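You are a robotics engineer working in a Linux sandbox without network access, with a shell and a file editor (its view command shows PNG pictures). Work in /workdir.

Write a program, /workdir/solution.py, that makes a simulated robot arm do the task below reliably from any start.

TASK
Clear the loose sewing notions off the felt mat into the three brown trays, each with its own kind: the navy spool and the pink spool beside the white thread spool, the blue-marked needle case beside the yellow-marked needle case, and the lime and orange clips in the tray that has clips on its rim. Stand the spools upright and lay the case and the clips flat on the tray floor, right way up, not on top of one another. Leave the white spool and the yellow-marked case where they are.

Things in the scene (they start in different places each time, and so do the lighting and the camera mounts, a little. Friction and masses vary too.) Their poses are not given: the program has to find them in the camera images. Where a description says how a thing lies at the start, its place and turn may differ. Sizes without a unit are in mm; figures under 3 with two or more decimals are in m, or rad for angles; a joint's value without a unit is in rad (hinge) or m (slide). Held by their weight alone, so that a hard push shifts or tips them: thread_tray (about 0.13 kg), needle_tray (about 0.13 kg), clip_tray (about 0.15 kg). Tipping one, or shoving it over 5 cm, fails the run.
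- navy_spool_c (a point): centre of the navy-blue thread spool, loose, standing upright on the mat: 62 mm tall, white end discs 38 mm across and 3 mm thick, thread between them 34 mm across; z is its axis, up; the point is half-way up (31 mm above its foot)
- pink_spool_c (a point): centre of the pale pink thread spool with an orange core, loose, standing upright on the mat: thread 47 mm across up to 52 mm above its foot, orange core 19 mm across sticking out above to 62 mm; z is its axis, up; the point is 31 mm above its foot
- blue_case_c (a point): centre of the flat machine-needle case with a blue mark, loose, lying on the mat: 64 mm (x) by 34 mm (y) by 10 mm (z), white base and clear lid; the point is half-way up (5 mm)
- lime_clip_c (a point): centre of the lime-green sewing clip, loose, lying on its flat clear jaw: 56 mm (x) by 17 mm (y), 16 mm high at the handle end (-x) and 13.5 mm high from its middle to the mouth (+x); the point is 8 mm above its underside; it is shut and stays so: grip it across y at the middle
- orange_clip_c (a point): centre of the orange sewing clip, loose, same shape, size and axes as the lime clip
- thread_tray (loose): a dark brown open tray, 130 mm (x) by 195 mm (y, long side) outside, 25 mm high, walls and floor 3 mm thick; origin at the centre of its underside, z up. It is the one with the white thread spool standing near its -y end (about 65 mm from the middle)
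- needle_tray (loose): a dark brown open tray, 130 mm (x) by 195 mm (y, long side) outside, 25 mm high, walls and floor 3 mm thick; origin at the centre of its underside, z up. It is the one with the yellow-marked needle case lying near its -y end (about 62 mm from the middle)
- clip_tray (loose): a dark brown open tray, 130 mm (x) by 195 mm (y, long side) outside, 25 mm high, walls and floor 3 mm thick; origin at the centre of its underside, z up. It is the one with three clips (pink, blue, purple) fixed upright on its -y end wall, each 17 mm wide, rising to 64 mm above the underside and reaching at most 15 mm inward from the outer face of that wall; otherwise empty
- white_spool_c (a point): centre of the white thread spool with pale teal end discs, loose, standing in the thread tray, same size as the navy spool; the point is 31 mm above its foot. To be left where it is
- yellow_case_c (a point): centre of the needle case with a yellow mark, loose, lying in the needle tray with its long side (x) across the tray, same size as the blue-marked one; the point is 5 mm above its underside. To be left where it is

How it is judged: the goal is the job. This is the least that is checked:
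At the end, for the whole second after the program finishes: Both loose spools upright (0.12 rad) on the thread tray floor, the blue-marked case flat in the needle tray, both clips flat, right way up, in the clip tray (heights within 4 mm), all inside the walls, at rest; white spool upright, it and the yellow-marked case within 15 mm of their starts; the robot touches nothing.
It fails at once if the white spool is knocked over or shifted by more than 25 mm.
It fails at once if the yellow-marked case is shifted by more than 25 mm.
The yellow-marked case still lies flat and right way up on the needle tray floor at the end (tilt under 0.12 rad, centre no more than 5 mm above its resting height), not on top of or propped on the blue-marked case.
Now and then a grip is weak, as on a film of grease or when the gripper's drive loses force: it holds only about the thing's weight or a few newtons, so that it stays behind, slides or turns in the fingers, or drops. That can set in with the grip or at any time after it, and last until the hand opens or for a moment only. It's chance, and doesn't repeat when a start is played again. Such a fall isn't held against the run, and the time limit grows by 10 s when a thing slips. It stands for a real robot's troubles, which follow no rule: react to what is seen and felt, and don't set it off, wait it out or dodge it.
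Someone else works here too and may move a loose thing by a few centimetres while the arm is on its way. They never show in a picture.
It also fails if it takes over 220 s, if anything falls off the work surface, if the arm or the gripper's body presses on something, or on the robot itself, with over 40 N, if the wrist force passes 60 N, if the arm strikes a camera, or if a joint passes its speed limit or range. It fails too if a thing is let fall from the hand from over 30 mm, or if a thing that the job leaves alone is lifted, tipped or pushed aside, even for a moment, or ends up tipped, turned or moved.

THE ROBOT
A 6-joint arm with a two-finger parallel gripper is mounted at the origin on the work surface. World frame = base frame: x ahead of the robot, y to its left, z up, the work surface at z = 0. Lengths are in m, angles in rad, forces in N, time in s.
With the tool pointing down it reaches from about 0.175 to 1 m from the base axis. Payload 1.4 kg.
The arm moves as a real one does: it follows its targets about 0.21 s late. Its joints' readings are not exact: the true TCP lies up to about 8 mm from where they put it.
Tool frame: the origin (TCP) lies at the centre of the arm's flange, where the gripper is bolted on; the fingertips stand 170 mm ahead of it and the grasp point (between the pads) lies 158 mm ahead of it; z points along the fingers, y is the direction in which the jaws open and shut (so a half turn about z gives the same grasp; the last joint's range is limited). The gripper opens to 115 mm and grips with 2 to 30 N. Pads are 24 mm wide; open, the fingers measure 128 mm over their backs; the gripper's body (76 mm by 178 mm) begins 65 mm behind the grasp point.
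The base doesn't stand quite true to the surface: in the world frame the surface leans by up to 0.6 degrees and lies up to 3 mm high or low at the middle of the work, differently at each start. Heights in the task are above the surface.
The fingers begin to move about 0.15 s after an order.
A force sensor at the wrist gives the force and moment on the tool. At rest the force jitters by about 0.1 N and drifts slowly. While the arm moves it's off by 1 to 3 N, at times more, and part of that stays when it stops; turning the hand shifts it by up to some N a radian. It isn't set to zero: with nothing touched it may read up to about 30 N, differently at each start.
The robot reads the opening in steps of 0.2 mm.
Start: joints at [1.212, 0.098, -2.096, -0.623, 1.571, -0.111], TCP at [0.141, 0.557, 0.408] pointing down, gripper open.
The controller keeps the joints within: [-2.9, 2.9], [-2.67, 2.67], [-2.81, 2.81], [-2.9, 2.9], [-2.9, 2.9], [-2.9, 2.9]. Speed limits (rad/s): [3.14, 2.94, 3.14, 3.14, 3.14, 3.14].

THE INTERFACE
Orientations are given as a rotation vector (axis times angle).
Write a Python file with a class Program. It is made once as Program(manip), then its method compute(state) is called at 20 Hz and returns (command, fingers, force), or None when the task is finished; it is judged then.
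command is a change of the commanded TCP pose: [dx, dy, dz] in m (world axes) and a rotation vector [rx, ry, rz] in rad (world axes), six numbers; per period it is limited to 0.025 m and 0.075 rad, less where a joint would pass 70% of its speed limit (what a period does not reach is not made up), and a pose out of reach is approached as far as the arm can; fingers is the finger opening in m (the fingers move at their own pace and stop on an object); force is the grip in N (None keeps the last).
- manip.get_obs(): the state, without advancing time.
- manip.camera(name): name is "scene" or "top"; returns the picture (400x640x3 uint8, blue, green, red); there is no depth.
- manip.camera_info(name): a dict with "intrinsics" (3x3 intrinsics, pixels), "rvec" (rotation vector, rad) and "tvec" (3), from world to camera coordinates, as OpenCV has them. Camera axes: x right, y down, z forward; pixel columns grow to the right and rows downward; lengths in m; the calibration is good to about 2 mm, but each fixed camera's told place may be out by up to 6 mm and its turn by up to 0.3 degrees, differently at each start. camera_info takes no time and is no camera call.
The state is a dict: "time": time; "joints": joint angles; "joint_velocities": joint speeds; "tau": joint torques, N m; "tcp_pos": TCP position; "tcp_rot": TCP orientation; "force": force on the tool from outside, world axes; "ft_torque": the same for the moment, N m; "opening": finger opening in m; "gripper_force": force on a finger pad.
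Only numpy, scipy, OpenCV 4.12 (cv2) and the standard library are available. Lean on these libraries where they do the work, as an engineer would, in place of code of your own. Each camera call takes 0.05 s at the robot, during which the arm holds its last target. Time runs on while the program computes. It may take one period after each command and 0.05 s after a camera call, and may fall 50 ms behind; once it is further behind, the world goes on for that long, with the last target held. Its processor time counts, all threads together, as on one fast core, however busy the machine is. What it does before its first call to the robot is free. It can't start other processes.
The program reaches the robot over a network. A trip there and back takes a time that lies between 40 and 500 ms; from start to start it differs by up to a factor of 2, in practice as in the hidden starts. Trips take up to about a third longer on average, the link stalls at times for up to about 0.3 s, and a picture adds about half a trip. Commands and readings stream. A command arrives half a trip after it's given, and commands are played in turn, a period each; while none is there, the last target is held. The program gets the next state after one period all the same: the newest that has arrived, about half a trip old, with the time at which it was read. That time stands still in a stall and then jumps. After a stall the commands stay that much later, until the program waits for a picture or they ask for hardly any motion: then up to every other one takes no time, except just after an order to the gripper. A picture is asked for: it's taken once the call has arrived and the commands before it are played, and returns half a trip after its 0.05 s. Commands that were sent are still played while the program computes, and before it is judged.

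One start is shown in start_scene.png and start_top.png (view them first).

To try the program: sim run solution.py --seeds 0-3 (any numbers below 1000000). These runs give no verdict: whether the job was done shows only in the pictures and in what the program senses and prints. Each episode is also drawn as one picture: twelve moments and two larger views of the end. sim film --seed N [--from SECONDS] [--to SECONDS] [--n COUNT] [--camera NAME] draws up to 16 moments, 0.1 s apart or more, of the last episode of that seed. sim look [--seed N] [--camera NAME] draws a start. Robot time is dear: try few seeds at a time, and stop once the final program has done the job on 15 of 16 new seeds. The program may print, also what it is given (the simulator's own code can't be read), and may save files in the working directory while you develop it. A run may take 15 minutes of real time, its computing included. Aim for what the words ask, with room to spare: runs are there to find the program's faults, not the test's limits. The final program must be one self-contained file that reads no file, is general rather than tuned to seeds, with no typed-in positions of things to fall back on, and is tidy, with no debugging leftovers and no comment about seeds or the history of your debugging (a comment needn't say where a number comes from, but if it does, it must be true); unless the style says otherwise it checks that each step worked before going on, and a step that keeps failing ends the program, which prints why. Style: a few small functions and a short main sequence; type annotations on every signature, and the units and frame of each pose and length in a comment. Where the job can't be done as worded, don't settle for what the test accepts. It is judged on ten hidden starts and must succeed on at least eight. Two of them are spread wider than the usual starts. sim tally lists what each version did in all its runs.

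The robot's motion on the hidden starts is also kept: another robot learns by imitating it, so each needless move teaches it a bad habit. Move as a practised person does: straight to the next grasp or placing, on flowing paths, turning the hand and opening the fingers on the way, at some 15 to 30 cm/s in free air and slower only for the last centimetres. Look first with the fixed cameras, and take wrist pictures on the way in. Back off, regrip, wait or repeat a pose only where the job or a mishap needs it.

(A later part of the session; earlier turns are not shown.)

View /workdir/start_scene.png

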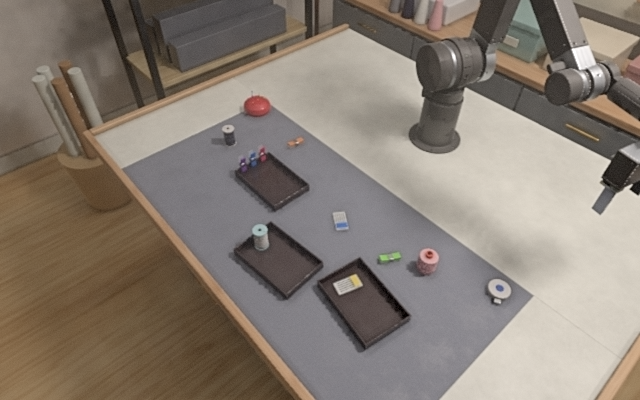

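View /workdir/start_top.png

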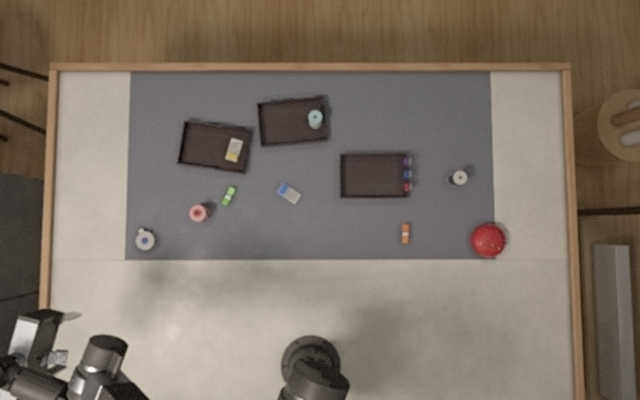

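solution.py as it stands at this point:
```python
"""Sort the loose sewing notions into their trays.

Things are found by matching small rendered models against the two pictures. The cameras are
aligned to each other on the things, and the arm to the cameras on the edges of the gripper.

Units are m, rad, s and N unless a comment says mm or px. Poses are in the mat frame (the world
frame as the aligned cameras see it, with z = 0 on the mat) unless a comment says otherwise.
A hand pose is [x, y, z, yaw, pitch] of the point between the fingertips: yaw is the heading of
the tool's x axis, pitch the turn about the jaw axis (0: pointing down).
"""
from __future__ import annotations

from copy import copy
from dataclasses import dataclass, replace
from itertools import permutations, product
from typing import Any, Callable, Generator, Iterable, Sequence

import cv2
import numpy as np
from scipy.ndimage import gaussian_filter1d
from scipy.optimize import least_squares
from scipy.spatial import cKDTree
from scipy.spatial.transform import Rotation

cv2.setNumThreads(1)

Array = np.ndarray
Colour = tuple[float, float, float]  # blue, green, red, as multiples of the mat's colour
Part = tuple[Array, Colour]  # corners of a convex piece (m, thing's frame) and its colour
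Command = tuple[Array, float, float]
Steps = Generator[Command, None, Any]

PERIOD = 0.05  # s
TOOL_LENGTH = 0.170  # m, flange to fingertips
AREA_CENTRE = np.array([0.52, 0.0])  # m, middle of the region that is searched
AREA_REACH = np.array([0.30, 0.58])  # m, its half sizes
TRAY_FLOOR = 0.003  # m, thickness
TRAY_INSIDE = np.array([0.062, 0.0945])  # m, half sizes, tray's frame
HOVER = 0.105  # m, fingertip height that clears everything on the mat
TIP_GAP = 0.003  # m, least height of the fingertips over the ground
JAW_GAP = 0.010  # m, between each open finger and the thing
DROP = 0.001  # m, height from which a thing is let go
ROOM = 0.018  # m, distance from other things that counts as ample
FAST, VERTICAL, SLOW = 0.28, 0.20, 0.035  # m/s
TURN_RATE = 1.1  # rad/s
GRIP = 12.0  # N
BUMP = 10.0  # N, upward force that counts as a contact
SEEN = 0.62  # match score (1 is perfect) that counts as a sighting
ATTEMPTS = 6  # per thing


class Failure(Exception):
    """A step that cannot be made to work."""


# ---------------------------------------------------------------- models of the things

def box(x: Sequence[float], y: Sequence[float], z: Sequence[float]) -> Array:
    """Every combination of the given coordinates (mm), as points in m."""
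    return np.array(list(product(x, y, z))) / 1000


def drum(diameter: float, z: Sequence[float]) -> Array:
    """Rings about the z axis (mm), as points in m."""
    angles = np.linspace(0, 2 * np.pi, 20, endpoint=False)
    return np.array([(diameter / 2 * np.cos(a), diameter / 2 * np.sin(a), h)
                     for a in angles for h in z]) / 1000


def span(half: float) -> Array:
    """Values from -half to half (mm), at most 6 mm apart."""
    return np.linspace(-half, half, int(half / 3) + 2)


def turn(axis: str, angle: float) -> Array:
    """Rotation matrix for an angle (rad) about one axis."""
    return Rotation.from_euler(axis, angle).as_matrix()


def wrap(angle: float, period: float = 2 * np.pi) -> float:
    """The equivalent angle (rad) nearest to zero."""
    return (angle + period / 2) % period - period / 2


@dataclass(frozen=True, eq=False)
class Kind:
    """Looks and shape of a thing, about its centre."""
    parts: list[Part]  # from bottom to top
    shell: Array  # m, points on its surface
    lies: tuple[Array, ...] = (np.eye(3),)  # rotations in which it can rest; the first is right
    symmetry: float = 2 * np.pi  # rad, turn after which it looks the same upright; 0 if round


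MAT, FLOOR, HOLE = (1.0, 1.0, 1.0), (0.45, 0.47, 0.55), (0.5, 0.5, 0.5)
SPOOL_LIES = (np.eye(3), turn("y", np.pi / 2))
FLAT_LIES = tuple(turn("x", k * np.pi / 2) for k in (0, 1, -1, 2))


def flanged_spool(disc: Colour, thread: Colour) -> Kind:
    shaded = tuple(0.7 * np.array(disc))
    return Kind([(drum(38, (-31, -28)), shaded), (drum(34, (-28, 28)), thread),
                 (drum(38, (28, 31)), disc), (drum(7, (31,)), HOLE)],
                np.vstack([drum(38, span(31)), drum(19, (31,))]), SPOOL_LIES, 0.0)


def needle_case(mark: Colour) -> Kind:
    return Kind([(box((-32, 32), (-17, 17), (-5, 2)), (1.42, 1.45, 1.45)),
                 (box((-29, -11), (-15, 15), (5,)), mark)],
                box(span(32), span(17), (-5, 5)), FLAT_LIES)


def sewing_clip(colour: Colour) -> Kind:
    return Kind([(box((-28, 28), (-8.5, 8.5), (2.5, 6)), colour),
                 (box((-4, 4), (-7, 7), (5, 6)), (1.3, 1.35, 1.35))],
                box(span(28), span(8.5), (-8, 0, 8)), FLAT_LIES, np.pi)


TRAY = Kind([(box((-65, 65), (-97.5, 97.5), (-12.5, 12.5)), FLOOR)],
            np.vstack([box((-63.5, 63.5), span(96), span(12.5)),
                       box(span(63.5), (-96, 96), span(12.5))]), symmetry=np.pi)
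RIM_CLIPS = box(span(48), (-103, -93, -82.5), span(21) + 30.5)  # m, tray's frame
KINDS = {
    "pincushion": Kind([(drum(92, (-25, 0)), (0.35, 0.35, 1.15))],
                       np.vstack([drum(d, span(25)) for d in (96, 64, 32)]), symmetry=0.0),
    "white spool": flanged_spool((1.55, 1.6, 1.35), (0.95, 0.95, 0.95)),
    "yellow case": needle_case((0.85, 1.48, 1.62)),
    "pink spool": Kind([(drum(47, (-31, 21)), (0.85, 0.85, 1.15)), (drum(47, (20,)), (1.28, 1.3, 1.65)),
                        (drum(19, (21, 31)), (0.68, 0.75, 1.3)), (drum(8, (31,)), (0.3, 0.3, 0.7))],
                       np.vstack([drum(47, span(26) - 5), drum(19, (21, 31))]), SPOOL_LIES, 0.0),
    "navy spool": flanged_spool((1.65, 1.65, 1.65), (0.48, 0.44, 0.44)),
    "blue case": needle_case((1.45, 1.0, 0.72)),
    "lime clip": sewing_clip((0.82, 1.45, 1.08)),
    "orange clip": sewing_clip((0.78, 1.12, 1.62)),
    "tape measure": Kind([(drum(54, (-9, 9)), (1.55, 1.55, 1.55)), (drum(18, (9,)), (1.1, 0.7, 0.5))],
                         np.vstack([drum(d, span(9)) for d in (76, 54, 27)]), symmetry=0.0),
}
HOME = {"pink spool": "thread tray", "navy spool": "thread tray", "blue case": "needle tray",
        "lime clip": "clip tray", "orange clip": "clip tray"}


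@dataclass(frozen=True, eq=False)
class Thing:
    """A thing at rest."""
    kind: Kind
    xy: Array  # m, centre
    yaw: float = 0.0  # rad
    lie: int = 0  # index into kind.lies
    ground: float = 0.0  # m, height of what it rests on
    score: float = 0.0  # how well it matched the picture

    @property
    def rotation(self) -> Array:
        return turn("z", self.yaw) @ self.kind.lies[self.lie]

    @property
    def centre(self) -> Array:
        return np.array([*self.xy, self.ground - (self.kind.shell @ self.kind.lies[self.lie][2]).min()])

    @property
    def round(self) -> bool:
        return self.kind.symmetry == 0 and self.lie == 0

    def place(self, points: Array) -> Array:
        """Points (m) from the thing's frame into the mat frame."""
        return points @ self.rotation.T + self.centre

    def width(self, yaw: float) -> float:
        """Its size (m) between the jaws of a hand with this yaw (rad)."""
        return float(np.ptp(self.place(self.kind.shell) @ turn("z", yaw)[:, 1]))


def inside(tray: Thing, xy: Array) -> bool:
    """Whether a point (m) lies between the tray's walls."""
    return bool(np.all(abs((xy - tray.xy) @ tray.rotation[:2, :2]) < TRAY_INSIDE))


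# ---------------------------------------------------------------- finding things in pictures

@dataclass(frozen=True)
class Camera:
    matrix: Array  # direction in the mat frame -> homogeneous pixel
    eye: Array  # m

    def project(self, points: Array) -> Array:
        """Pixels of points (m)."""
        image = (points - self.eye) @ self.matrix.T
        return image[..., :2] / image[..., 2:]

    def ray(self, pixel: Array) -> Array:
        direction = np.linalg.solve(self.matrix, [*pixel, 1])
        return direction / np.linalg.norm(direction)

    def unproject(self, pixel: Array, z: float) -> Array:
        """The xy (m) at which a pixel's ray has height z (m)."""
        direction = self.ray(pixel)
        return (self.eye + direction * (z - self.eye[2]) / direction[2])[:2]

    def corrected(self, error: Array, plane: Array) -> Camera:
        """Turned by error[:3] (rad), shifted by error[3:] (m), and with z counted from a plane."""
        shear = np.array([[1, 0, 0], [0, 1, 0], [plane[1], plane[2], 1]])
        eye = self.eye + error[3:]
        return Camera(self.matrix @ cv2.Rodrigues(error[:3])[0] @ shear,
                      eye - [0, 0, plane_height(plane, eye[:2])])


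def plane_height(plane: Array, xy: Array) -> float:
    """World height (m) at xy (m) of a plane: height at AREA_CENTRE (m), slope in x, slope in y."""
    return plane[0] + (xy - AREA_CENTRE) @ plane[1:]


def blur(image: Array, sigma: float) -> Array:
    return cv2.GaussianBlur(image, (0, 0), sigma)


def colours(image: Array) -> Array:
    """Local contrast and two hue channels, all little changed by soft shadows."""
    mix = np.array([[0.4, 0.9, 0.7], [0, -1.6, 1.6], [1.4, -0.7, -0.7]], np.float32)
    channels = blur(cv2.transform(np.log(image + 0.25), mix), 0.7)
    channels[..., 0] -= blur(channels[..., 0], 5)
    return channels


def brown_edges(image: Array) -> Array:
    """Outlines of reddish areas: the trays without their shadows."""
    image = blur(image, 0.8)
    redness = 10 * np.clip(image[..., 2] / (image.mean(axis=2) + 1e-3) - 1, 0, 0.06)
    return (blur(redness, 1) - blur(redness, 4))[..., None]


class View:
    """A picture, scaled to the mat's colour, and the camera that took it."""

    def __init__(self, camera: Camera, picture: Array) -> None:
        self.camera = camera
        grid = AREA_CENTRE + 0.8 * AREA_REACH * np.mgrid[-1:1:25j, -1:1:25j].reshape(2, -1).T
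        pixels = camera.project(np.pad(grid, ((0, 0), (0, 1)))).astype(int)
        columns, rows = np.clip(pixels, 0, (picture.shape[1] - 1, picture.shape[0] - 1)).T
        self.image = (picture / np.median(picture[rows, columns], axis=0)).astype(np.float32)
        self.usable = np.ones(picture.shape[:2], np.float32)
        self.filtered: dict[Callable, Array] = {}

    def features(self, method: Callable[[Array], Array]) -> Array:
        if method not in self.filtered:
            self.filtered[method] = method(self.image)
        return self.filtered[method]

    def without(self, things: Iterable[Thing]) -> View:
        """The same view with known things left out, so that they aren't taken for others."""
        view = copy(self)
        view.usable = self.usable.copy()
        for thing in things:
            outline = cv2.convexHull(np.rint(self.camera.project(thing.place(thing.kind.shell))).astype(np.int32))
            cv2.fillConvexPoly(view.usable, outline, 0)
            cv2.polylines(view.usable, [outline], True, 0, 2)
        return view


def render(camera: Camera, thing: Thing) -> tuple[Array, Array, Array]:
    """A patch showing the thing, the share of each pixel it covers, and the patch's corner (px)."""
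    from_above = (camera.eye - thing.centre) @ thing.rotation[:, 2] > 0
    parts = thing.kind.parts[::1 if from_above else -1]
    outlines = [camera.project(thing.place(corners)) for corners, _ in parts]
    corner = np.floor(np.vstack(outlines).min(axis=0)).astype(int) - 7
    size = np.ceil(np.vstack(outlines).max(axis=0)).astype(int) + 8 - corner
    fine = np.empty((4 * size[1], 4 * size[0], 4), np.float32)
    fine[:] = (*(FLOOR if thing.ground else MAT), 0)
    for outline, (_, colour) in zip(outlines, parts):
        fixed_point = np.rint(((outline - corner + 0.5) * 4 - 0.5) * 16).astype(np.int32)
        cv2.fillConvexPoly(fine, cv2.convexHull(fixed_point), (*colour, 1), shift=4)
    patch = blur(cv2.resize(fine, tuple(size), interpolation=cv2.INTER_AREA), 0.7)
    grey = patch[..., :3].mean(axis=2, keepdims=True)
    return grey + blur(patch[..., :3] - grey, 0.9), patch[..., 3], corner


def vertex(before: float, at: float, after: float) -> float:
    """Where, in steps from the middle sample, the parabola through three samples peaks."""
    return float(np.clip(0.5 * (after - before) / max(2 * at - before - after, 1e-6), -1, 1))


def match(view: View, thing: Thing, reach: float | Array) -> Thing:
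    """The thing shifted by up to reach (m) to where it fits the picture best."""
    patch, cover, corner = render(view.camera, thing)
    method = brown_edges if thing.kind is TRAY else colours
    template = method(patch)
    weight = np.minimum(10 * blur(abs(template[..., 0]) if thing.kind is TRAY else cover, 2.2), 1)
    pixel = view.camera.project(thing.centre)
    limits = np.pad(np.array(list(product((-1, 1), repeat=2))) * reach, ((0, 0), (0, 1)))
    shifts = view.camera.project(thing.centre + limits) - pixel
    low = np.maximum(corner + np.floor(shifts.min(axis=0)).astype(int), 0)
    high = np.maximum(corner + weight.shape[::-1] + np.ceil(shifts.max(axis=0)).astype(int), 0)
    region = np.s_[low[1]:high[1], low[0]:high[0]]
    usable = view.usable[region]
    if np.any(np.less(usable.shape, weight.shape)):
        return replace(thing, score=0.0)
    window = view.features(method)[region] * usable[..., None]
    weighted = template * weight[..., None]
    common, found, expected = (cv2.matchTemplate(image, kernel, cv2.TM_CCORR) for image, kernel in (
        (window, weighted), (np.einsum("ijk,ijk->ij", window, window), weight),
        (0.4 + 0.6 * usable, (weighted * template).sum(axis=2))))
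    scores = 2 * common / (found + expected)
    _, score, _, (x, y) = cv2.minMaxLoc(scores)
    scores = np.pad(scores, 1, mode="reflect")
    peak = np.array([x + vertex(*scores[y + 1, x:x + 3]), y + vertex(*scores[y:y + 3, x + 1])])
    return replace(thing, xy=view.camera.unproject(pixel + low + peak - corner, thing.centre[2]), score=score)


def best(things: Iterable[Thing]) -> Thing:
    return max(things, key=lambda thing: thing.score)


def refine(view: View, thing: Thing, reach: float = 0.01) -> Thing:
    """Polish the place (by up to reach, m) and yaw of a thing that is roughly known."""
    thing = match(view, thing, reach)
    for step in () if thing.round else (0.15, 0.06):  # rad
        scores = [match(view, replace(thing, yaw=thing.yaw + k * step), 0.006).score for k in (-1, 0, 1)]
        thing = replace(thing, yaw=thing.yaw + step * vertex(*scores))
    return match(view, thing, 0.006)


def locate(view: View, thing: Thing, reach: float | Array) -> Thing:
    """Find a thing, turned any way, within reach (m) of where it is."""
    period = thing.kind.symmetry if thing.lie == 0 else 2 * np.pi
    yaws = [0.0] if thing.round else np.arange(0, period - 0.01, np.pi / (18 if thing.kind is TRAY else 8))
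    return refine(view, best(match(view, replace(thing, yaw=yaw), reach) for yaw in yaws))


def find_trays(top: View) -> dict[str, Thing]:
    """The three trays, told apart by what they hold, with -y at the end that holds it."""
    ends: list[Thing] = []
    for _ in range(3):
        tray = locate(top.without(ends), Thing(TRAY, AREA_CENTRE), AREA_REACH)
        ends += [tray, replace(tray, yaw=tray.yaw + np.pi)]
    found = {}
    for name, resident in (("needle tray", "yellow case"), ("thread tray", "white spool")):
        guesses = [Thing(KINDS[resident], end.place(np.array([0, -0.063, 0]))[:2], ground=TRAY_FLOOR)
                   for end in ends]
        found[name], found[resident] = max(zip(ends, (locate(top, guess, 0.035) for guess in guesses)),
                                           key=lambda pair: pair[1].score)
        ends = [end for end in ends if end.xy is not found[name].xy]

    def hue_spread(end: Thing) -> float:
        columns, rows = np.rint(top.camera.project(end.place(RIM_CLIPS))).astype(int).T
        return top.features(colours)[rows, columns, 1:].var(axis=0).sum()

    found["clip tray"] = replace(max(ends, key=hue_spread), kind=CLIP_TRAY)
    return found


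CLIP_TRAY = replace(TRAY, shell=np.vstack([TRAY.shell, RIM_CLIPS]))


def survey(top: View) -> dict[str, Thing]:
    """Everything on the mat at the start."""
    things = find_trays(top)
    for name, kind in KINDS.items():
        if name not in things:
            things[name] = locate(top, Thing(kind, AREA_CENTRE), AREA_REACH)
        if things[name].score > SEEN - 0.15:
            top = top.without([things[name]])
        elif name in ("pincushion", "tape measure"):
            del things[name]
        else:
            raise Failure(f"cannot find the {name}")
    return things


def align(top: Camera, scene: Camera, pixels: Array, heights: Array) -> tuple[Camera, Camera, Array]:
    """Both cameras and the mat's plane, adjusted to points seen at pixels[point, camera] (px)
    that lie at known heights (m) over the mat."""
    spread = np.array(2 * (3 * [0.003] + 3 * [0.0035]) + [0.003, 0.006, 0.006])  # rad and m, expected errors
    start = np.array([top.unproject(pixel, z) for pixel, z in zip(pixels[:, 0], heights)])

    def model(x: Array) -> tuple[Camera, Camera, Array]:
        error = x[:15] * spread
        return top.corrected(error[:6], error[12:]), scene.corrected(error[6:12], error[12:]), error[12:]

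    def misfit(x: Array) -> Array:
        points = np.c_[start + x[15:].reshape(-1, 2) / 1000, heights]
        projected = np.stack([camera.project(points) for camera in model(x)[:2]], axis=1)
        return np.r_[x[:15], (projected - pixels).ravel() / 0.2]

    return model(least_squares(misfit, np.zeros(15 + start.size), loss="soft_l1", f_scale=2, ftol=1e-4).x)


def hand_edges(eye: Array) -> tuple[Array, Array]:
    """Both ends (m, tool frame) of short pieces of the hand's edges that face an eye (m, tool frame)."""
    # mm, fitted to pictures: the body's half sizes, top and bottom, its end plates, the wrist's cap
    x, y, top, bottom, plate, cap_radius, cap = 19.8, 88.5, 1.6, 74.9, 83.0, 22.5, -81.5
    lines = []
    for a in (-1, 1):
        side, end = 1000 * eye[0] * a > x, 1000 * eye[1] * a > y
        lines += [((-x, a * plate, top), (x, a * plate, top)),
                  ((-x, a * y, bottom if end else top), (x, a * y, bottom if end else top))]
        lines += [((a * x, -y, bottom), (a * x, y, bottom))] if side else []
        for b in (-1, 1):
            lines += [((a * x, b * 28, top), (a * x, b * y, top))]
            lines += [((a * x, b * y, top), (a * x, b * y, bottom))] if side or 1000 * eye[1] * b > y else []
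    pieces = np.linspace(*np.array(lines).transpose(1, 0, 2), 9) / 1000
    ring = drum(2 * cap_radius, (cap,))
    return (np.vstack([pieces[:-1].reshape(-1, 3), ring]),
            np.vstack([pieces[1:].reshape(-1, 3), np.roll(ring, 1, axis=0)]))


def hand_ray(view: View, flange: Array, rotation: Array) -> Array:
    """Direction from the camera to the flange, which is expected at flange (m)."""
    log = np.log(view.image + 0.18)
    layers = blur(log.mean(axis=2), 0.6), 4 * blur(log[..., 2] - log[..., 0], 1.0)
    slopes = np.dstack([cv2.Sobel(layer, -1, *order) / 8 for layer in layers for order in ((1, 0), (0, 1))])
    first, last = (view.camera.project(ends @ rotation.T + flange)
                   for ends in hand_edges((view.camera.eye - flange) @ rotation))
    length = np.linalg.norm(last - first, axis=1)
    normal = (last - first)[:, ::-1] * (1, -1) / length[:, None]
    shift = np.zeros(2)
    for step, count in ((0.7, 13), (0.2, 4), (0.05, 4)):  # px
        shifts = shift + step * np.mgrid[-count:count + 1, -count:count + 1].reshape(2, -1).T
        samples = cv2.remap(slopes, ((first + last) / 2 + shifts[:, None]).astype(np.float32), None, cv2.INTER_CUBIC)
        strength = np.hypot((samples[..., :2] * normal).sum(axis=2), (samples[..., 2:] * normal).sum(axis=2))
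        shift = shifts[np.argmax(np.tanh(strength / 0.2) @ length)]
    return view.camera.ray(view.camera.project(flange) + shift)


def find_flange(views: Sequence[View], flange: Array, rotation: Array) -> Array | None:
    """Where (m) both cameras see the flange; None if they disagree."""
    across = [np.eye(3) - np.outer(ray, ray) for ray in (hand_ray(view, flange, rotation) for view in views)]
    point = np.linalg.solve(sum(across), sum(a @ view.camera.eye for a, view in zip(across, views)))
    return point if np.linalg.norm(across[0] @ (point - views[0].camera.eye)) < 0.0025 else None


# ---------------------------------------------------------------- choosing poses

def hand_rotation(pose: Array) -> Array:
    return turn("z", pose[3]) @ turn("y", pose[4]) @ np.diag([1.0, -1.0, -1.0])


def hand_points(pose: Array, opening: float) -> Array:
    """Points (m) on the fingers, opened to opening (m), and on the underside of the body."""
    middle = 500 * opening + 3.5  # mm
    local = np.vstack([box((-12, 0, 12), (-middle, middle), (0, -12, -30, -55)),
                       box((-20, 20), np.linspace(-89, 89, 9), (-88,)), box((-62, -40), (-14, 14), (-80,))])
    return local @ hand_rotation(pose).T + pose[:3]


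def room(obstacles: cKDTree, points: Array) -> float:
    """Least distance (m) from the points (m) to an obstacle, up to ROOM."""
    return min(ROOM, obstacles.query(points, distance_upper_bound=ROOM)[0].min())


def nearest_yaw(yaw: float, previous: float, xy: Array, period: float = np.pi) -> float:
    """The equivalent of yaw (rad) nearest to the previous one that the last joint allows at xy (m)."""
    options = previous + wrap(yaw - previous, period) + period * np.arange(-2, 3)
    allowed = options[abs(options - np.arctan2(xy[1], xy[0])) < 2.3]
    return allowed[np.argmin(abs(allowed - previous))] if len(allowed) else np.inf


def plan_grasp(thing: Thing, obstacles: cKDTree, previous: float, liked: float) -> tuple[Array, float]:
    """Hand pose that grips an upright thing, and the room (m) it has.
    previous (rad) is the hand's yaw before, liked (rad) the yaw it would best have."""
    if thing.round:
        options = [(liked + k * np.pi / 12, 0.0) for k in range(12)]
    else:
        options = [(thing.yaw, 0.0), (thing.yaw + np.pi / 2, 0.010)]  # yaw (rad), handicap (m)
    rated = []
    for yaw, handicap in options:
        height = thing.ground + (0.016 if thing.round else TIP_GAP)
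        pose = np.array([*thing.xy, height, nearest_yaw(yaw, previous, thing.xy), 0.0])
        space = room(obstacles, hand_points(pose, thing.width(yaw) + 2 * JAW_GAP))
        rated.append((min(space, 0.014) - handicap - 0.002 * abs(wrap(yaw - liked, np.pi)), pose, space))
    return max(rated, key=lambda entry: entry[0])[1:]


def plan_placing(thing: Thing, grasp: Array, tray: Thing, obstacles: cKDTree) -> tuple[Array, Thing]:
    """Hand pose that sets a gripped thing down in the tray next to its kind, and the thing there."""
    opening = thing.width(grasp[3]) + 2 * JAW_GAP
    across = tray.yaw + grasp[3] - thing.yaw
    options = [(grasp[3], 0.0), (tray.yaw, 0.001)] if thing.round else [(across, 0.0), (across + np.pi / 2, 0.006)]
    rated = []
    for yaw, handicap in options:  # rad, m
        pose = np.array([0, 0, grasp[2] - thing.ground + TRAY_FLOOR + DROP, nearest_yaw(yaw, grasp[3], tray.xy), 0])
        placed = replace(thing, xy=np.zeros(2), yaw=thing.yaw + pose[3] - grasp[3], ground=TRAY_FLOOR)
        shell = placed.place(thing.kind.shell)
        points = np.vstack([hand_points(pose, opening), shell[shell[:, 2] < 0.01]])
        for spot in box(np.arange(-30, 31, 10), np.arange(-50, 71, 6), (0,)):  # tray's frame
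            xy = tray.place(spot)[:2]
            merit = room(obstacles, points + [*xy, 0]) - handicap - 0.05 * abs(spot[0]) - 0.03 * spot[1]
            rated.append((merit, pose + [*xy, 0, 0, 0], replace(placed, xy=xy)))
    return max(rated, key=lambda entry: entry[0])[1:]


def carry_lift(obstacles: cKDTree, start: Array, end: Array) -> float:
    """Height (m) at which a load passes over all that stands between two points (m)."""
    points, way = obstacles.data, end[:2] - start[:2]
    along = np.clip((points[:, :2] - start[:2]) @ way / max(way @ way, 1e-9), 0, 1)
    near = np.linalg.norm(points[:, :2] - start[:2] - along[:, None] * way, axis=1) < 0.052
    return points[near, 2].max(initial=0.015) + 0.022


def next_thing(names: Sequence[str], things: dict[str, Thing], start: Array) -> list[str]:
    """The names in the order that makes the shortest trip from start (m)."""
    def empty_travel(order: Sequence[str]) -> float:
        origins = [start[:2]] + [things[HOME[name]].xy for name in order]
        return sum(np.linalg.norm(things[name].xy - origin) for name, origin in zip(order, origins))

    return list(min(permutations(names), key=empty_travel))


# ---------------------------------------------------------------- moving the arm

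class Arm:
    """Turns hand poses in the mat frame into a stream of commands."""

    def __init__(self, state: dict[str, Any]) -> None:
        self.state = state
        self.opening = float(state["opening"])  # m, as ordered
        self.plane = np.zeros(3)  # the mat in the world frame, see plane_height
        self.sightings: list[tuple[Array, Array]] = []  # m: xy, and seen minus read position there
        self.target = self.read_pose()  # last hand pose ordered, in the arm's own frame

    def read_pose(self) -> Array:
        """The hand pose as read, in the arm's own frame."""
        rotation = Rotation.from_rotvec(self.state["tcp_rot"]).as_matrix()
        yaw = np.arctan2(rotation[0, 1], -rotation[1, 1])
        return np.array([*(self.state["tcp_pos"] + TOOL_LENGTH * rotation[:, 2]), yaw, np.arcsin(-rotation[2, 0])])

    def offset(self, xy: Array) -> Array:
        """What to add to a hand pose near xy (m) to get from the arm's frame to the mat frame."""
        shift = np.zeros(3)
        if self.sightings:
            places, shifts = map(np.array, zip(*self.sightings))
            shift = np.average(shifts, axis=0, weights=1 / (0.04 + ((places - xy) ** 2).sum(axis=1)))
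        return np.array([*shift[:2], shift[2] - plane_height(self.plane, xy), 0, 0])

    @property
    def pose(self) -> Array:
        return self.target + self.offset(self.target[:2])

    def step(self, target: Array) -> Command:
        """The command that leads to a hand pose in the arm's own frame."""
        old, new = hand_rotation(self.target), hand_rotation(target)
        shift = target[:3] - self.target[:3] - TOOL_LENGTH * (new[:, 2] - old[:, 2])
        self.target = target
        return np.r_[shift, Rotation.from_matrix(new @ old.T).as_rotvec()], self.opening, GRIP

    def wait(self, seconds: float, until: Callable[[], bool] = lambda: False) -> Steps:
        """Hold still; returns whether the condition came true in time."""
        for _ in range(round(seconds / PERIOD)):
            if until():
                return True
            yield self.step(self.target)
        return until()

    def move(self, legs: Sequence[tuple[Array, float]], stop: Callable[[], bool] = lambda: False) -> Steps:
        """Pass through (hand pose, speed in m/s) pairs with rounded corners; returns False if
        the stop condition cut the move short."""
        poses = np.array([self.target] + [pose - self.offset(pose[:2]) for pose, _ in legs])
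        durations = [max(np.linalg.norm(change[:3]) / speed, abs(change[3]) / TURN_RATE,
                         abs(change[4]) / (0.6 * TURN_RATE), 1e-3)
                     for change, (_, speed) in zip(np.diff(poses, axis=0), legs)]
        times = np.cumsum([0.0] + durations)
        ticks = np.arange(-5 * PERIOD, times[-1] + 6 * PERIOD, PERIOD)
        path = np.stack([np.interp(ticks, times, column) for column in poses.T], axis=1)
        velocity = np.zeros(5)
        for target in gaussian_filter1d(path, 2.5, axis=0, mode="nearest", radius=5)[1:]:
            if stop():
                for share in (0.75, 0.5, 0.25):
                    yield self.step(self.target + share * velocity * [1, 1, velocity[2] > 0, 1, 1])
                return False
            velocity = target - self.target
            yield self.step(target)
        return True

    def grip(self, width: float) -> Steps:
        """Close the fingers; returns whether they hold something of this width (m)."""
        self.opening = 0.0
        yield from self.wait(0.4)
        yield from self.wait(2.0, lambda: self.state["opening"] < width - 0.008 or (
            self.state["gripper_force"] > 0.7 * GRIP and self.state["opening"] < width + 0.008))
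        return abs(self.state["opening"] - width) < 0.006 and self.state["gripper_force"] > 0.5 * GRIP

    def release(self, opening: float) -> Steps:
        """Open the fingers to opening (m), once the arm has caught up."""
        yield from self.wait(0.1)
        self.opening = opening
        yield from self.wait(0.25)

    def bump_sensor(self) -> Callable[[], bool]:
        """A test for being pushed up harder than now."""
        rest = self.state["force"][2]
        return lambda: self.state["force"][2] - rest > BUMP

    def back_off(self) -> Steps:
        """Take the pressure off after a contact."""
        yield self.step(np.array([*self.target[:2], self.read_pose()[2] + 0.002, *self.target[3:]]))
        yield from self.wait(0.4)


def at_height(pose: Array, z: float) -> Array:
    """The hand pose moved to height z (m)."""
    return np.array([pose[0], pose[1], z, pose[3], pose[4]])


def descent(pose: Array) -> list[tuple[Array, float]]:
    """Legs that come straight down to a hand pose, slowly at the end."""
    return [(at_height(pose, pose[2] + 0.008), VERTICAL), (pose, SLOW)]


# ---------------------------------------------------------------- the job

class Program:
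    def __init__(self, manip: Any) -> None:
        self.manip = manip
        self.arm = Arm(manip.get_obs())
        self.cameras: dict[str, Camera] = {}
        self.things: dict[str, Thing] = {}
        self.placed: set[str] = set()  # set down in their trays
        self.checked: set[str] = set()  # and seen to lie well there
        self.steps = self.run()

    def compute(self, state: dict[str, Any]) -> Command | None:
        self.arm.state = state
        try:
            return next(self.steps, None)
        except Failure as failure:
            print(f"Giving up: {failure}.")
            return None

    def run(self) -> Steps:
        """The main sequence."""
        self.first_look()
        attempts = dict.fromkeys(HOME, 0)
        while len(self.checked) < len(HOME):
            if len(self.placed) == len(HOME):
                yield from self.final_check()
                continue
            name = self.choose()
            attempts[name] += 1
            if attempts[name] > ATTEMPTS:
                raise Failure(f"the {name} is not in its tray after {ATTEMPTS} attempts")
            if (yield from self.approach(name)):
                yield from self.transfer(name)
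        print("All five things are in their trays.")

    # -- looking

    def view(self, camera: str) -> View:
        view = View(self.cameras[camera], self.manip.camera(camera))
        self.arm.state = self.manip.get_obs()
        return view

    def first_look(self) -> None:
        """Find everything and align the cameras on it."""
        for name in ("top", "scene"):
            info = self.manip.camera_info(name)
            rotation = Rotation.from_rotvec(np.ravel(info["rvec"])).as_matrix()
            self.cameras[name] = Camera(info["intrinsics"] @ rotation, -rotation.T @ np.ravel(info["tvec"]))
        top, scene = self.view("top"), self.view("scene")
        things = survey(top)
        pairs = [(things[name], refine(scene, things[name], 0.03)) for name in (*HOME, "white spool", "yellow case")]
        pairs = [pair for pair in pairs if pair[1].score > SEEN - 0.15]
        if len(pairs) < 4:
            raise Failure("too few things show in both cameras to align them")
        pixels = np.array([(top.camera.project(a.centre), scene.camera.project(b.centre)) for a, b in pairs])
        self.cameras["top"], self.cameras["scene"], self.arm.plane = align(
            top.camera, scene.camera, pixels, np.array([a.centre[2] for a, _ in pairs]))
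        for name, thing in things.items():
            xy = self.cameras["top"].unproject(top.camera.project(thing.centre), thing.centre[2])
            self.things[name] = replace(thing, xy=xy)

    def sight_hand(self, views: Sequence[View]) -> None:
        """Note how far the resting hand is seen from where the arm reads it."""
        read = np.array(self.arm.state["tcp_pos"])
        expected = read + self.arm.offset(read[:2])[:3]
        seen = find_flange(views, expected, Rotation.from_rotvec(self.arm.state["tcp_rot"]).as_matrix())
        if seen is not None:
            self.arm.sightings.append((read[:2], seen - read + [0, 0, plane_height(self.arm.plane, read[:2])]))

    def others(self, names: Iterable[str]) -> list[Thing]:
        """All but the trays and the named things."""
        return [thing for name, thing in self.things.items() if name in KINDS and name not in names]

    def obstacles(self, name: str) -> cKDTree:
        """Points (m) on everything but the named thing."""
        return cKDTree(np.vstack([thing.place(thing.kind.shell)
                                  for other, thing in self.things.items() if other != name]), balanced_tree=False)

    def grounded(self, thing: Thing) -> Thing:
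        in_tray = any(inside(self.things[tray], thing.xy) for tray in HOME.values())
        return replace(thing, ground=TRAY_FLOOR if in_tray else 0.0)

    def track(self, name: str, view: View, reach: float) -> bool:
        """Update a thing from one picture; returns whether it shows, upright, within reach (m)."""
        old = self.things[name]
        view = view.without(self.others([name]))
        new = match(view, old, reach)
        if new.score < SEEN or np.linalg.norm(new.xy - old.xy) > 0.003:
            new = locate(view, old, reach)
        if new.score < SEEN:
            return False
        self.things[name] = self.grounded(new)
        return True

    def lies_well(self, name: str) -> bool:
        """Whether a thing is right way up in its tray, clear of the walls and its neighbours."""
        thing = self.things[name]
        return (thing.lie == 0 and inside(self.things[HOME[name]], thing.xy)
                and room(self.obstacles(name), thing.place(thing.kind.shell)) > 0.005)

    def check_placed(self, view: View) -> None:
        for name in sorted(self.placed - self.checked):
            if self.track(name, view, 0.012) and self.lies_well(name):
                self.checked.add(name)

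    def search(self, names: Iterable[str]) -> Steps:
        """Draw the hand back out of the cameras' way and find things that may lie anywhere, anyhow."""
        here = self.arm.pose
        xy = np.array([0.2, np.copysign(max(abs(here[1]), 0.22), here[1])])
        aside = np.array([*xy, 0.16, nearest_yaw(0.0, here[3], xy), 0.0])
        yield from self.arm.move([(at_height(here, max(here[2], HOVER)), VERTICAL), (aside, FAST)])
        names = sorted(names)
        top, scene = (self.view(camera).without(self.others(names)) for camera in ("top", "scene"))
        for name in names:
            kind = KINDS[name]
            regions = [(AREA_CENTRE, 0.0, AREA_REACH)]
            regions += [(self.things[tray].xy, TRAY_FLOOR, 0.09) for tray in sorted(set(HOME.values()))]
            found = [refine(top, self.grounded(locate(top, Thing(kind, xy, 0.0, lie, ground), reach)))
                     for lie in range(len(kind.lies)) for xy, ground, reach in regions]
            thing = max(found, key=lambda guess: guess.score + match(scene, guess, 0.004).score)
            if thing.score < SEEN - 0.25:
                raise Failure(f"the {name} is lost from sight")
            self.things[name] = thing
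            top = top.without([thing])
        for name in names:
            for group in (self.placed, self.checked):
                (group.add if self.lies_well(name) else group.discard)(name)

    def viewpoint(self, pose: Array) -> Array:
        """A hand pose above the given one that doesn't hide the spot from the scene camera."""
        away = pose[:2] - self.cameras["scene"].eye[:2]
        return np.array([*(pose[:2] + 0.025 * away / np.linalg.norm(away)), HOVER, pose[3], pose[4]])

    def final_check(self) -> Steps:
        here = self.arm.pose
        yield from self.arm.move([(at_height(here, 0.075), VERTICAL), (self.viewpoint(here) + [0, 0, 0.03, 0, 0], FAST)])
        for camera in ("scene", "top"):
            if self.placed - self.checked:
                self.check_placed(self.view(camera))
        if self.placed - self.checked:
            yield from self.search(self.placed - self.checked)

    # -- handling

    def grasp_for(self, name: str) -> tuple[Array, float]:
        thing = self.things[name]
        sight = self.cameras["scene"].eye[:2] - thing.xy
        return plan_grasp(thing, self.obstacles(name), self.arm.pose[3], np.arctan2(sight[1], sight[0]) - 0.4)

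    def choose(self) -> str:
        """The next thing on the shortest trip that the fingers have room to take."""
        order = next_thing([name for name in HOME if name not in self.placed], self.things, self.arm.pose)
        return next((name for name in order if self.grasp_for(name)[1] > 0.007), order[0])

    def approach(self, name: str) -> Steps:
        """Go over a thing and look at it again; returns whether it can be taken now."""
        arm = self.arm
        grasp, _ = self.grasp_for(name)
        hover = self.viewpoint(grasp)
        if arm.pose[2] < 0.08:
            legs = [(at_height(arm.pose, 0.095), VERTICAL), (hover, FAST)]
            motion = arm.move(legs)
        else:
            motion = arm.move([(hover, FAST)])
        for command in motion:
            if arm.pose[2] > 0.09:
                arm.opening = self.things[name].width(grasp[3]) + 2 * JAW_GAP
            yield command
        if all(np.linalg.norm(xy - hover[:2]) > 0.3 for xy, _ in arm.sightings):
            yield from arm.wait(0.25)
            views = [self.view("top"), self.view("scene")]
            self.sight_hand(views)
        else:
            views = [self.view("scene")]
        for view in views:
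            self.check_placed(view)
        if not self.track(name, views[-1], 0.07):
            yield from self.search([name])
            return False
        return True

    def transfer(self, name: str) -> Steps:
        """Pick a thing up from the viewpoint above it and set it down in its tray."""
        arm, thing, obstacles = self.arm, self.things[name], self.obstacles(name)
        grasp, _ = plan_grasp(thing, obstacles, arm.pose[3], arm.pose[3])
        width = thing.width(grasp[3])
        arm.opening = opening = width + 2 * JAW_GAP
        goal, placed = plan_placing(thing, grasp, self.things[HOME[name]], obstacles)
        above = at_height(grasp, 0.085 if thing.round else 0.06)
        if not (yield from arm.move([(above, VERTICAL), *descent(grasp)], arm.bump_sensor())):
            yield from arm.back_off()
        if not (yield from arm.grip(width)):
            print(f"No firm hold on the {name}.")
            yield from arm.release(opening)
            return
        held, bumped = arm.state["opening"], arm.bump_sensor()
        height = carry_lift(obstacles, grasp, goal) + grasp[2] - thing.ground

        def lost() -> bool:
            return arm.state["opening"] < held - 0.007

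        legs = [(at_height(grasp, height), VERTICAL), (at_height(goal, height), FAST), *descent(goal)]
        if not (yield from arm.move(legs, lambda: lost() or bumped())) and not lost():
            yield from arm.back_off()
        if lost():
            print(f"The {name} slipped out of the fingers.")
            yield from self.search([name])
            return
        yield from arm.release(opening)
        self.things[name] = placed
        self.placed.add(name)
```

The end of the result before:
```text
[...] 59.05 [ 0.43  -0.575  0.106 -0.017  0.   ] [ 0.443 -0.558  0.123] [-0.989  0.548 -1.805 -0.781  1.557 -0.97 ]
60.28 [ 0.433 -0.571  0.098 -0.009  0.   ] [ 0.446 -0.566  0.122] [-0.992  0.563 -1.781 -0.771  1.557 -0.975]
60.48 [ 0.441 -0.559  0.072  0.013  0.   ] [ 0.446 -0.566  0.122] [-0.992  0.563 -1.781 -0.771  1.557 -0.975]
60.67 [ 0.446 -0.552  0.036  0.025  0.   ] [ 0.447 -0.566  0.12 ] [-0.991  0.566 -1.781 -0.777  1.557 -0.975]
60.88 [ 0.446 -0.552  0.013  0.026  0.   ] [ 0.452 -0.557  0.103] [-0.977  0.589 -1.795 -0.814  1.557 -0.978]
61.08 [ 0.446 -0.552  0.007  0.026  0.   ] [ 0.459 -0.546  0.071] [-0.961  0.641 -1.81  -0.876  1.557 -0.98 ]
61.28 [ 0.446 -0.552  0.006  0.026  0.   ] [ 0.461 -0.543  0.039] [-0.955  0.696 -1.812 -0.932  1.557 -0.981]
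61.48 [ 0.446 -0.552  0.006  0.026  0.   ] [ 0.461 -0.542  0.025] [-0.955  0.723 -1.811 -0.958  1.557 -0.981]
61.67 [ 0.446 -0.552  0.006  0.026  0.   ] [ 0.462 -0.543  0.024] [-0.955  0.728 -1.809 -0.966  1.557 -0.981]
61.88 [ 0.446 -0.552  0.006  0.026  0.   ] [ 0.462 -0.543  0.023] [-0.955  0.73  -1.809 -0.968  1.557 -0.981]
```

```bash
cd /workdir; cat > k.py <<'E'
import pickle,glob,numpy as np
np.set_printoptions(precision=4,suppress=True,linewidth=200)
S=[l[0] for f in glob.glob('data/r*.pkl') for l in pickle.load(open(f,'rb'))[0]]
q=np.array([s['joints'] for s in S]);p=np.array([s['tcp_pos'] for s in S])
r=p[:,0]*np.cos(q[:,0])+p[:,1]*np.sin(q[:,0]); t=-p[:,0]*np.sin(q[:,0])+p[:,1]*np.cos(q[:,0])
print(t.mean(),t.std(), np.std(q[:,1]-q[:,2]+q[:,3]),np.mean(q[:,1]-q[:,2]+q[:,3]))
a=q[:,1];b=q[:,1]-q[:,2]
A=np.c_[np.ones(len(a)),np.sin(a),np.cos(a),np.sin(b),np.cos(b)]
cs=[]
for y in(r,p[:,2]): c=np.linalg.lstsq(A,y)[0]; print(c,np.std(A@c-y)); cs.append(c)
for a in np.arange(-1,1.1,.2):
    b=a+2.78; v=np.array([1,np.sin(a),np.cos(a),np.sin(b),np.cos(b)]); print(round(a,1),np.hypot(v@cs[0],t.mean()),v@cs[1]-.17)
E
python3 k.py
```

```text
0.06387757612195226 0.00017840129176026155 0.0033272088339558817 1.5693616938482136
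[ 0.1674  0.4344  0.0003  0.4444 -0.0007] 0.00013489999140617613
[ 0.2308 -0.0001  0.4355  0.002   0.4411] 0.0005436652631383642
-1.0 0.2453145544063638 0.20653575097578444
-0.8 0.27156292216003186 0.1906238716466133
-0.6 0.29420273019865284 0.16953760365718237
-0.4 0.31225239528593507 0.1441175899706639
-0.2 0.3249408631906064 0.1153772463152474
-0.0 0.33173097493436626 0.08446235949707523
0.2 0.3323366928726582 0.05260540849602113
0.4 0.32673254509961736 0.021076429418074832
0.6 0.3151544748786788 -0.008867616836372938
0.8 0.2980920246229013 -0.03603295563705952
1.0 0.27627251937010666 -0.05933659065118532
```

```bash
cd /workdir; python3 - <<'E'
s=open('solution.py').read()
def rep(a,b):
    global s
    assert s.count(a)==1,(s.count(a),a); s=s.replace(a,b)
def between(a,b,new):
    global s
    i=s.index(a); j=s.index(b,i) if b else len(s); s=s[:i]+new+s[j:]
rep("cv2.polylines(view.usable, [outline], True, 0, 2)","cv2.polylines(view.usable, [outline], True, 0, 10 if thing.kind is TRAY else 2)")
rep("        tray = locate(top.without(ends), Thing(TRAY, AREA_CENTRE), AREA_REACH)\n","        tray = refine(top, locate(top.without(ends), Thing(TRAY, AREA_CENTRE), AREA_REACH))\n")
rep("np.vstack([drum(38, span(31)), drum(19, (31,))])","np.vstack([drum(d, span(31)) for d in (38, 19)])")
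rep("drum(19, (21, 31))]), SPOOL","drum(19, span(31))]), SPOOL")
rep("CLIP_TRAY = replace(TRAY, shell=np.vstack([TRAY.shell, RIM_CLIPS]))\n\n\n","")
rep("KINDS = {","CLIP_TRAY = replace(TRAY, shell=np.vstack([TRAY.shell, RIM_CLIPS]))\nKINDS = {")
rep("SEEN = 0.62  # match score (1 is perfect) that counts as a sighting\n","SEEN = 0.62  # match score (1 is perfect) that counts as a sighting\nFAINT = 0.4  # match score that will do for a thing that is known to be there\n")
s=s.replace("SEEN - 0.15","FAINT").replace("SEEN - 0.25","FAINT")
rep("ROOM = 0.018  # m, distance from other things that counts as ample\n","""ROOM = 0.018  # m, distance from other things that counts as ample
TIGHT = 0.006  # m, least distance from other things
INNER_REACH = 0.328  # m from the base axis: nearer, just above the mat, the elbow meets its limit
PICK_TILT, SET_TILT = -np.pi / 6, np.pi / 3  # rad, hand pitch before and after righting a fallen thing
""")
rep("ATTEMPTS = 6","ATTEMPTS = 8")
between("def room(","def carry_lift",'''def room(obstacles: cKDTree, points: Array) -> Array:
    """Least distance (m), up to ROOM, from each set of points (m) to an obstacle."""
    return np.minimum(ROOM, obstacles.query(points, distance_upper_bound=ROOM)[0].min(axis=-1))


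def azimuth(xy: Array) -> float:
    return float(np.arctan2(xy[1], xy[0]))


def nearest_yaw(yaw: float, previous: float, xy: Array) -> float:
    """Yaw or its half turn (rad): the one nearer the previous yaw that the last joint allows at xy (m)."""
    options = previous + wrap(yaw - previous, np.pi) + np.pi * np.arange(-2, 3)
    allowed = options[abs(options - azimuth(xy)) < 2.3]
    return allowed[np.argmin(abs(allowed - previous))]


@dataclass(frozen=True)
class Grasp:
    pose: Array  # hand pose
    width: float  # m, of the thing between the jaws
    opening: float  # m, on the way in and out
    room: float  # m, between the open hand and other things


def make_grasp(thing: Thing, pose: Array, gap: float, obstacles: cKDTree) -> Grasp:
    """The grasp at a hand pose, with a gap (m) between each open finger and the thing."""
    width = thing.width(pose[3])
    return Grasp(pose, width, width + 2 * gap, float(room(obstacles, hand_points(pose, width + 2 * gap))))


def plan_grasp(thing: Thing, obstacles: cKDTree, previous: float, liked: float) -> Grasp:
    """A grasp from above. previous (rad) is the hand's yaw before, liked (rad) the best one for a spool."""
    if thing.round:  # yaw (rad), slide along the pads (m), handicap (m)
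        options = [(liked + angle, 0.0, 0.002 * abs(angle)) for angle in np.arange(-6, 6) * np.pi / 12]
    else:
        options = [(thing.yaw, slide, 0.2 * abs(slide)) for slide in (0.0, -0.014, 0.014)]
        options += [(thing.yaw + np.pi / 2, slide, 0.007 + 0.2 * abs(slide)) for slide in (0.0, -0.009, 0.009)]
    height = thing.ground + (0.016 if thing.round else TIP_GAP)
    rated = []
    for (yaw, slide, handicap), gap in product(options, (JAW_GAP, 0.006)):
        xy = thing.xy + slide * turn("z", yaw)[:2, 0]
        grasp = make_grasp(thing, np.array([*xy, height, nearest_yaw(yaw, previous, xy), 0.0]), gap, obstacles)
        rated.append((min(grasp.room, gap + 0.003) - handicap, grasp))
    return max(rated, key=lambda entry: entry[0])[1]


def carried(thing: Thing, grasp: Array, yaw: float, pitch: float, ground: float) -> tuple[Array, Thing] | None:
    """Hand pose and thing when the thing, gripped at the hand pose grasp, is set down at xy = 0
    on ground (m) with the hand at yaw and pitch (rad); None if it could not rest so."""
    change = hand_rotation(np.array([0, 0, 0, yaw, pitch])) @ hand_rotation(grasp).T
    for lie, resting in enumerate(thing.kind.lies):
        spin = change @ thing.rotation @ resting.T
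        if spin[2, 2] > 0.9:
            placed = Thing(thing.kind, np.zeros(2), azimuth(spin[:2, 0]), lie, ground)
            tip = placed.centre + change @ (grasp[:3] - thing.centre) + [0, 0, DROP]
            lowest = ground + TIP_GAP + 0.012 * abs(np.sin(pitch))
            return np.array([*tip[:2], max(tip[2], lowest), yaw, pitch]), placed
    return None


def plan_tilted_grasp(thing: Thing, obstacles: cKDTree) -> Grasp | None:
    """A grasp of a fallen thing from which a quarter turn of the hand brings it nearer to upright."""
    depth = min(0.010, (thing.centre[2] - thing.ground - TIP_GAP - 0.006) / np.cos(PICK_TILT))
    grasps = []
    for k in range(4):
        sideways = wrap(thing.yaw + k * np.pi / 2 - azimuth(thing.xy))
        pose = np.array([*thing.centre, azimuth(thing.xy) + sideways, PICK_TILT])
        pose[:3] += depth * hand_rotation(pose)[:, 2]
        result = carried(thing, pose, pose[3], SET_TILT, 0.0)
        if result and result[1].lie in ((1, 2) if thing.lie == 3 else (0,)) and abs(sideways) < 2.1:
            grasps.append(make_grasp(thing, pose, JAW_GAP, obstacles))
    grasps = [grasp for grasp in grasps if grasp.room > 2 * TIGHT and np.linalg.norm(thing.xy) > 0.42]
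    return max(grasps, key=lambda grasp: grasp.room, default=None)


def plan_goals(thing: Thing, grasp: Grasp, turns: Sequence[tuple[float, float, float]], spots: Array,
               handicaps: Array, ground: float, obstacles: cKDTree) -> Iterator[tuple[Array, Thing]]:
    """Hand poses that set the gripped thing down, best first, each with the thing as it then lies.
    turns are the hand's (yaw, pitch, handicap), spots (m) the thing's xy; handicaps (m) count against room."""
    rated = []
    for yaw, pitch, handicap in turns:
        pose, placed = carried(thing, grasp.pose, yaw, pitch, ground)
        shell = placed.place(thing.kind.shell)
        points = np.vstack([hand_points(pose, grasp.opening), shell[shell[:, 2] < ground + 0.004]])
        rooms = room(obstacles, points + np.pad(spots, ((0, 0), (0, 1)))[:, None])
        rated += [(space - handicap - cost, xy, pose, placed)
                  for space, cost, xy in zip(rooms, handicaps, spots) if space > TIGHT]
    for _, xy, pose, placed in sorted(rated, key=lambda entry: -entry[0]):
        yield pose + [*xy, 0, 0, 0], replace(placed, xy=xy)


def tray_goals(thing: Thing, grasp: Grasp, tray: Thing, obstacles: cKDTree) -> Iterator[tuple[Array, Thing]]:
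    """Places in a tray, by preference on its middle line, near its -y end, flat things lying across it."""
    yaw = tray.yaw + (np.pi / 2 if thing.round else grasp.pose[3] - thing.yaw)
    turns = [(nearest_yaw(yaw + angle, grasp.pose[3], tray.xy), 0.0, 0.004 * angle) for angle in (0, np.pi / 2)]
    spots = box(np.arange(-30, 31, 15), np.arange(-50, 71, 5), (0,))  # tray's frame
    handicaps = 0.08 * abs(spots[:, 0]) + 0.03 * spots[:, 1]
    return plan_goals(thing, grasp, turns, tray.place(spots)[:, :2], handicaps, TRAY_FLOOR, obstacles)


def mat_goals(thing: Thing, grasp: Grasp, trays: Sequence[Thing], obstacles: cKDTree) -> Iterator[tuple[Array, Thing]]:
    """Free places on the mat near a fallen thing; a tilted hand sets it down a quarter turn further."""
    spots = np.array([radius * turn("z", angle)[:2, 0] for radius in np.arange(0.44, 0.63, 0.03)
                      for angle in np.arange(-0.7, 0.71, 0.05)])
    free = cKDTree(obstacles.data[:, :2]).query(spots)[0] > 0.055
    spots = spots[free & [not any(inside(tray, spot) for tray in trays) for spot in spots]]
    for spot in sorted(spots, key=lambda spot: np.linalg.norm(spot - thing.xy))[:40]:
        pitch, angles = (SET_TILT, np.arange(-2, 3) * 0.6) if grasp.pose[4] else (0.0, np.arange(-3, 4) * 0.7)
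        turns = [(yaw, pitch, 0.001 * abs(yaw - grasp.pose[3])) for yaw in azimuth(spot) + angles]
        for goal, placed in plan_goals(thing, grasp, turns, spot[None], np.zeros(1), 0.0, obstacles):
            if room(obstacles, hand_points(goal, grasp.opening)) >= ROOM and (
                    placed.lie == 0 or plan_tilted_grasp(placed, obstacles)):
                yield goal, placed


''')
rep("Generator, Iterable,","Generator, Iterable, Iterator,")
rep("def next_thing(","def shortest_order(")
rep('''        old, new = hand_rotation(self.target)''','''        old, new = hand_rotation(self.target)''')
rep('''        velocity = np.zeros(5)
''','''        path[:, :2] *= np.maximum(1, INNER_REACH / np.linalg.norm(path[:, :2], axis=1))[:, None]
        velocity = np.zeros(5)
''')
between("    def back_off","def at_height",'''    def back_off(self) -> Steps:
        """Take the pressure off after a contact."""
        gap = self.read_pose()[2] + 0.001 - self.target[2]
        count = int(abs(gap) / 0.012) + 1
        for _ in range(count):
            yield self.step(self.target + [0, 0, gap / count, 0, 0])
        yield from self.wait(0.4)

    def resync(self) -> None:
        """Take over the pose of the resting arm if it fell short of what was ordered."""
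        error = self.read_pose() - self.target
        error[3] = wrap(error[3])
        if np.abs(self.state["joint_velocities"]).max() < 0.02 and np.linalg.norm(error[:3]) > 0.004:
            self.target = self.target + error


''')
between("    def track(self","    def lies_well",'''    def track(self, name: str, view: View) -> bool:
        """Follow a thing that may have been shifted; returns whether it shows."""
        old, view = self.things[name], view.without(self.others([name]))
        new = match(view, old, 0.07)
        if np.linalg.norm(new.xy - old.xy) < 0.004 and new.score > FAINT:
            self.things[name] = new
            return True
        new = locate(view, old, 0.07)
        if new.score > SEEN:
            self.things[name] = self.grounded(new)
        return new.score > SEEN

''')
rep("thing.place(thing.kind.shell)) > 0.005)","thing.place(thing.kind.shell)) > 0.004)")
between("    def check_placed","    def search",'''    def check_placed(self, view: View) -> None:
        """Tick off the placed things that show upright where they were put."""
        for name in sorted(self.placed - self.checked):
            thing, clear = self.things[name], view.without(self.others([name]))
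            seen = refine(clear, thing)
            if seen.score > SEEN and (not thing.round or seen.score > locate(clear, replace(thing, lie=1), 0.04).score):
                self.things[name] = seen
                if self.lies_well(name):
                    self.checked.add(name)

''')
rep('''        xy = np.array([0.2, np.copysign(max(abs(here[1]), 0.22), here[1])])
        aside = np.array([*xy, 0.16, nearest_yaw(0.0, here[3], xy), 0.0])
''','''        xy = np.array([0.19, np.copysign(max(abs(here[1]), 0.28), here[1])])
        aside = np.array([*xy, 0.14, nearest_yaw(np.pi / 2, here[3], xy) if False else nearest_yaw(0.0, here[3], xy), 0.0])
'''.replace("nearest_yaw(np.pi / 2, here[3], xy) if False else ",""))
rep("        for name in names:\n            kind = KINDS[name]","        self.arm.resync()\n        for name in names:\n            kind = KINDS[name]")
between("    def grasp_for",None,'''    def first_grasp(self, name: str) -> Grasp:
        """The grasp to head for; a spool's is turned so that the scene camera sees between the fingers."""
        thing = self.things[name]
        sight = azimuth(self.cameras["scene"].eye[:2] - thing.xy)
        return plan_grasp(thing, self.obstacles(name), self.arm.pose[3], sight + 0.2)

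    def choose(self) -> str:
        """The thing to take next: one that has given trouble, or else the next on the shortest trip,
        provided that the fingers have room."""
        order = shortest_order([name for name in HOME if name not in self.placed], self.things, self.arm.pose)
        order.sort(key=lambda name: self.attempts[name] == 0)
        return next((name for name in order if self.first_grasp(name).room > 1.5 * TIGHT), order[0])

    def approach(self, name: str) -> Steps:
        """Go over a thing, setting the fingers on the way, and look at it again; returns whether it shows."""
        arm, thing = self.arm, self.things[name]
        grasp = (thing.lie and plan_tilted_grasp(thing, self.obstacles(name))) or self.first_grasp(name)
        hover = self.viewpoint(grasp.pose)
        rise = [(at_height(arm.pose, HOVER - 0.01), VERTICAL)] if arm.pose[2] < HOVER - 0.02 else []
        for command in arm.move([*rise, (hover, FAST)]):
            if arm.pose[2] > HOVER - 0.02:
                arm.opening = grasp.opening
            yield command
        if hover[4] == 0 and all(np.linalg.norm(xy - hover[:2]) > 0.3 for xy, _ in arm.sightings):
            yield from arm.wait(0.25)
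            views = [self.view("top"), self.view("scene")]
            self.sight_hand(views)
        else:
            views = [self.view("scene")]
        for view in views:
            self.check_placed(view)
        return self.track(name, views[-1])

    def plan(self, name: str) -> tuple[Grasp, Array, Thing]:
        """Grasp, hand pose for letting go, and the thing there: in its tray if it is upright,
        else turned towards upright on the mat, or laid where that can be done."""
        thing, obstacles, yaw = self.things[name], self.obstacles(name), self.arm.pose[3]
        grasp = (thing.lie and plan_tilted_grasp(thing, obstacles)) or plan_grasp(thing, obstacles, yaw, yaw)
        if grasp.room < TIGHT:
            raise Failure(f"there is no room for the fingers around the {name}")
        if thing.lie == 0:
            goal = next(tray_goals(thing, grasp, self.things[HOME[name]], obstacles), None)
        else:
            goal = next(mat_goals(thing, grasp, self.trays(), obstacles), None)
        if goal is None:
            raise Failure(f"there is no free place for the {name}")
        return grasp, *goal

    def pick(self, name: str, grasp: Grasp) -> Steps:
        """Come down from the viewpoint and grip; returns whether the hold is firm."""
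        arm = self.arm
        arm.opening = grasp.opening
        above = at_height(grasp.pose, carry_height(self.obstacles(name), arm.pose, grasp.pose, self.things[name]))
        if not (yield from arm.move([(above, VERTICAL), *descent(grasp.pose)], arm.bump_sensor())):
            yield from arm.back_off()
        return (yield from arm.grip(grasp.width))

    def carry(self, name: str, grasp: Grasp, goal: Array) -> Steps:
        """Take the gripped thing to the hand pose goal; returns whether it got there."""
        arm, held, bumped = self.arm, self.arm.state["opening"], self.arm.bump_sensor()
        lift = lift_height(self.obstacles(name), grasp.pose, goal) + grasp.pose[2] - self.things[name].ground
        height = max(lift, HOVER - 0.02) if goal[4] else lift

        def empty() -> bool:
            return arm.state["opening"] < held - 0.007

        def slack() -> bool:
            return arm.state["gripper_force"] < GRIP / 3 and np.linalg.norm(arm.pose[:2] - grasp.pose[:2]) < 0.015

        legs = [(at_height(grasp.pose, height), VERTICAL), (at_height(goal, height), FAST), *descent(goal)]
        if (yield from arm.move(legs, lambda: empty() or slack() or bumped())):
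            return not empty()
        return False

    def transfer(self, name: str) -> Steps:
        """Move a thing one stage on, starting from the viewpoint above it."""
''')
open('solution.py','w').write(s)
E
sed -n '/def carry_lift/,/def shortest/p' solution.py
```

```text
def carry_lift(obstacles: cKDTree, start: Array, end: Array) -> float:
    """Height (m) at which a load passes over all that stands between two points (m)."""
    points, way = obstacles.data, end[:2] - start[:2]
    along = np.clip((points[:, :2] - start[:2]) @ way / max(way @ way, 1e-9), 0, 1)
    near = np.linalg.norm(points[:, :2] - start[:2] - along[:, None] * way, axis=1) < 0.052
    return points[near, 2].max(initial=0.015) + 0.022


def shortest_order(names: Sequence[str], things: dict[str, Thing], start: Array) -> list[str]:
```

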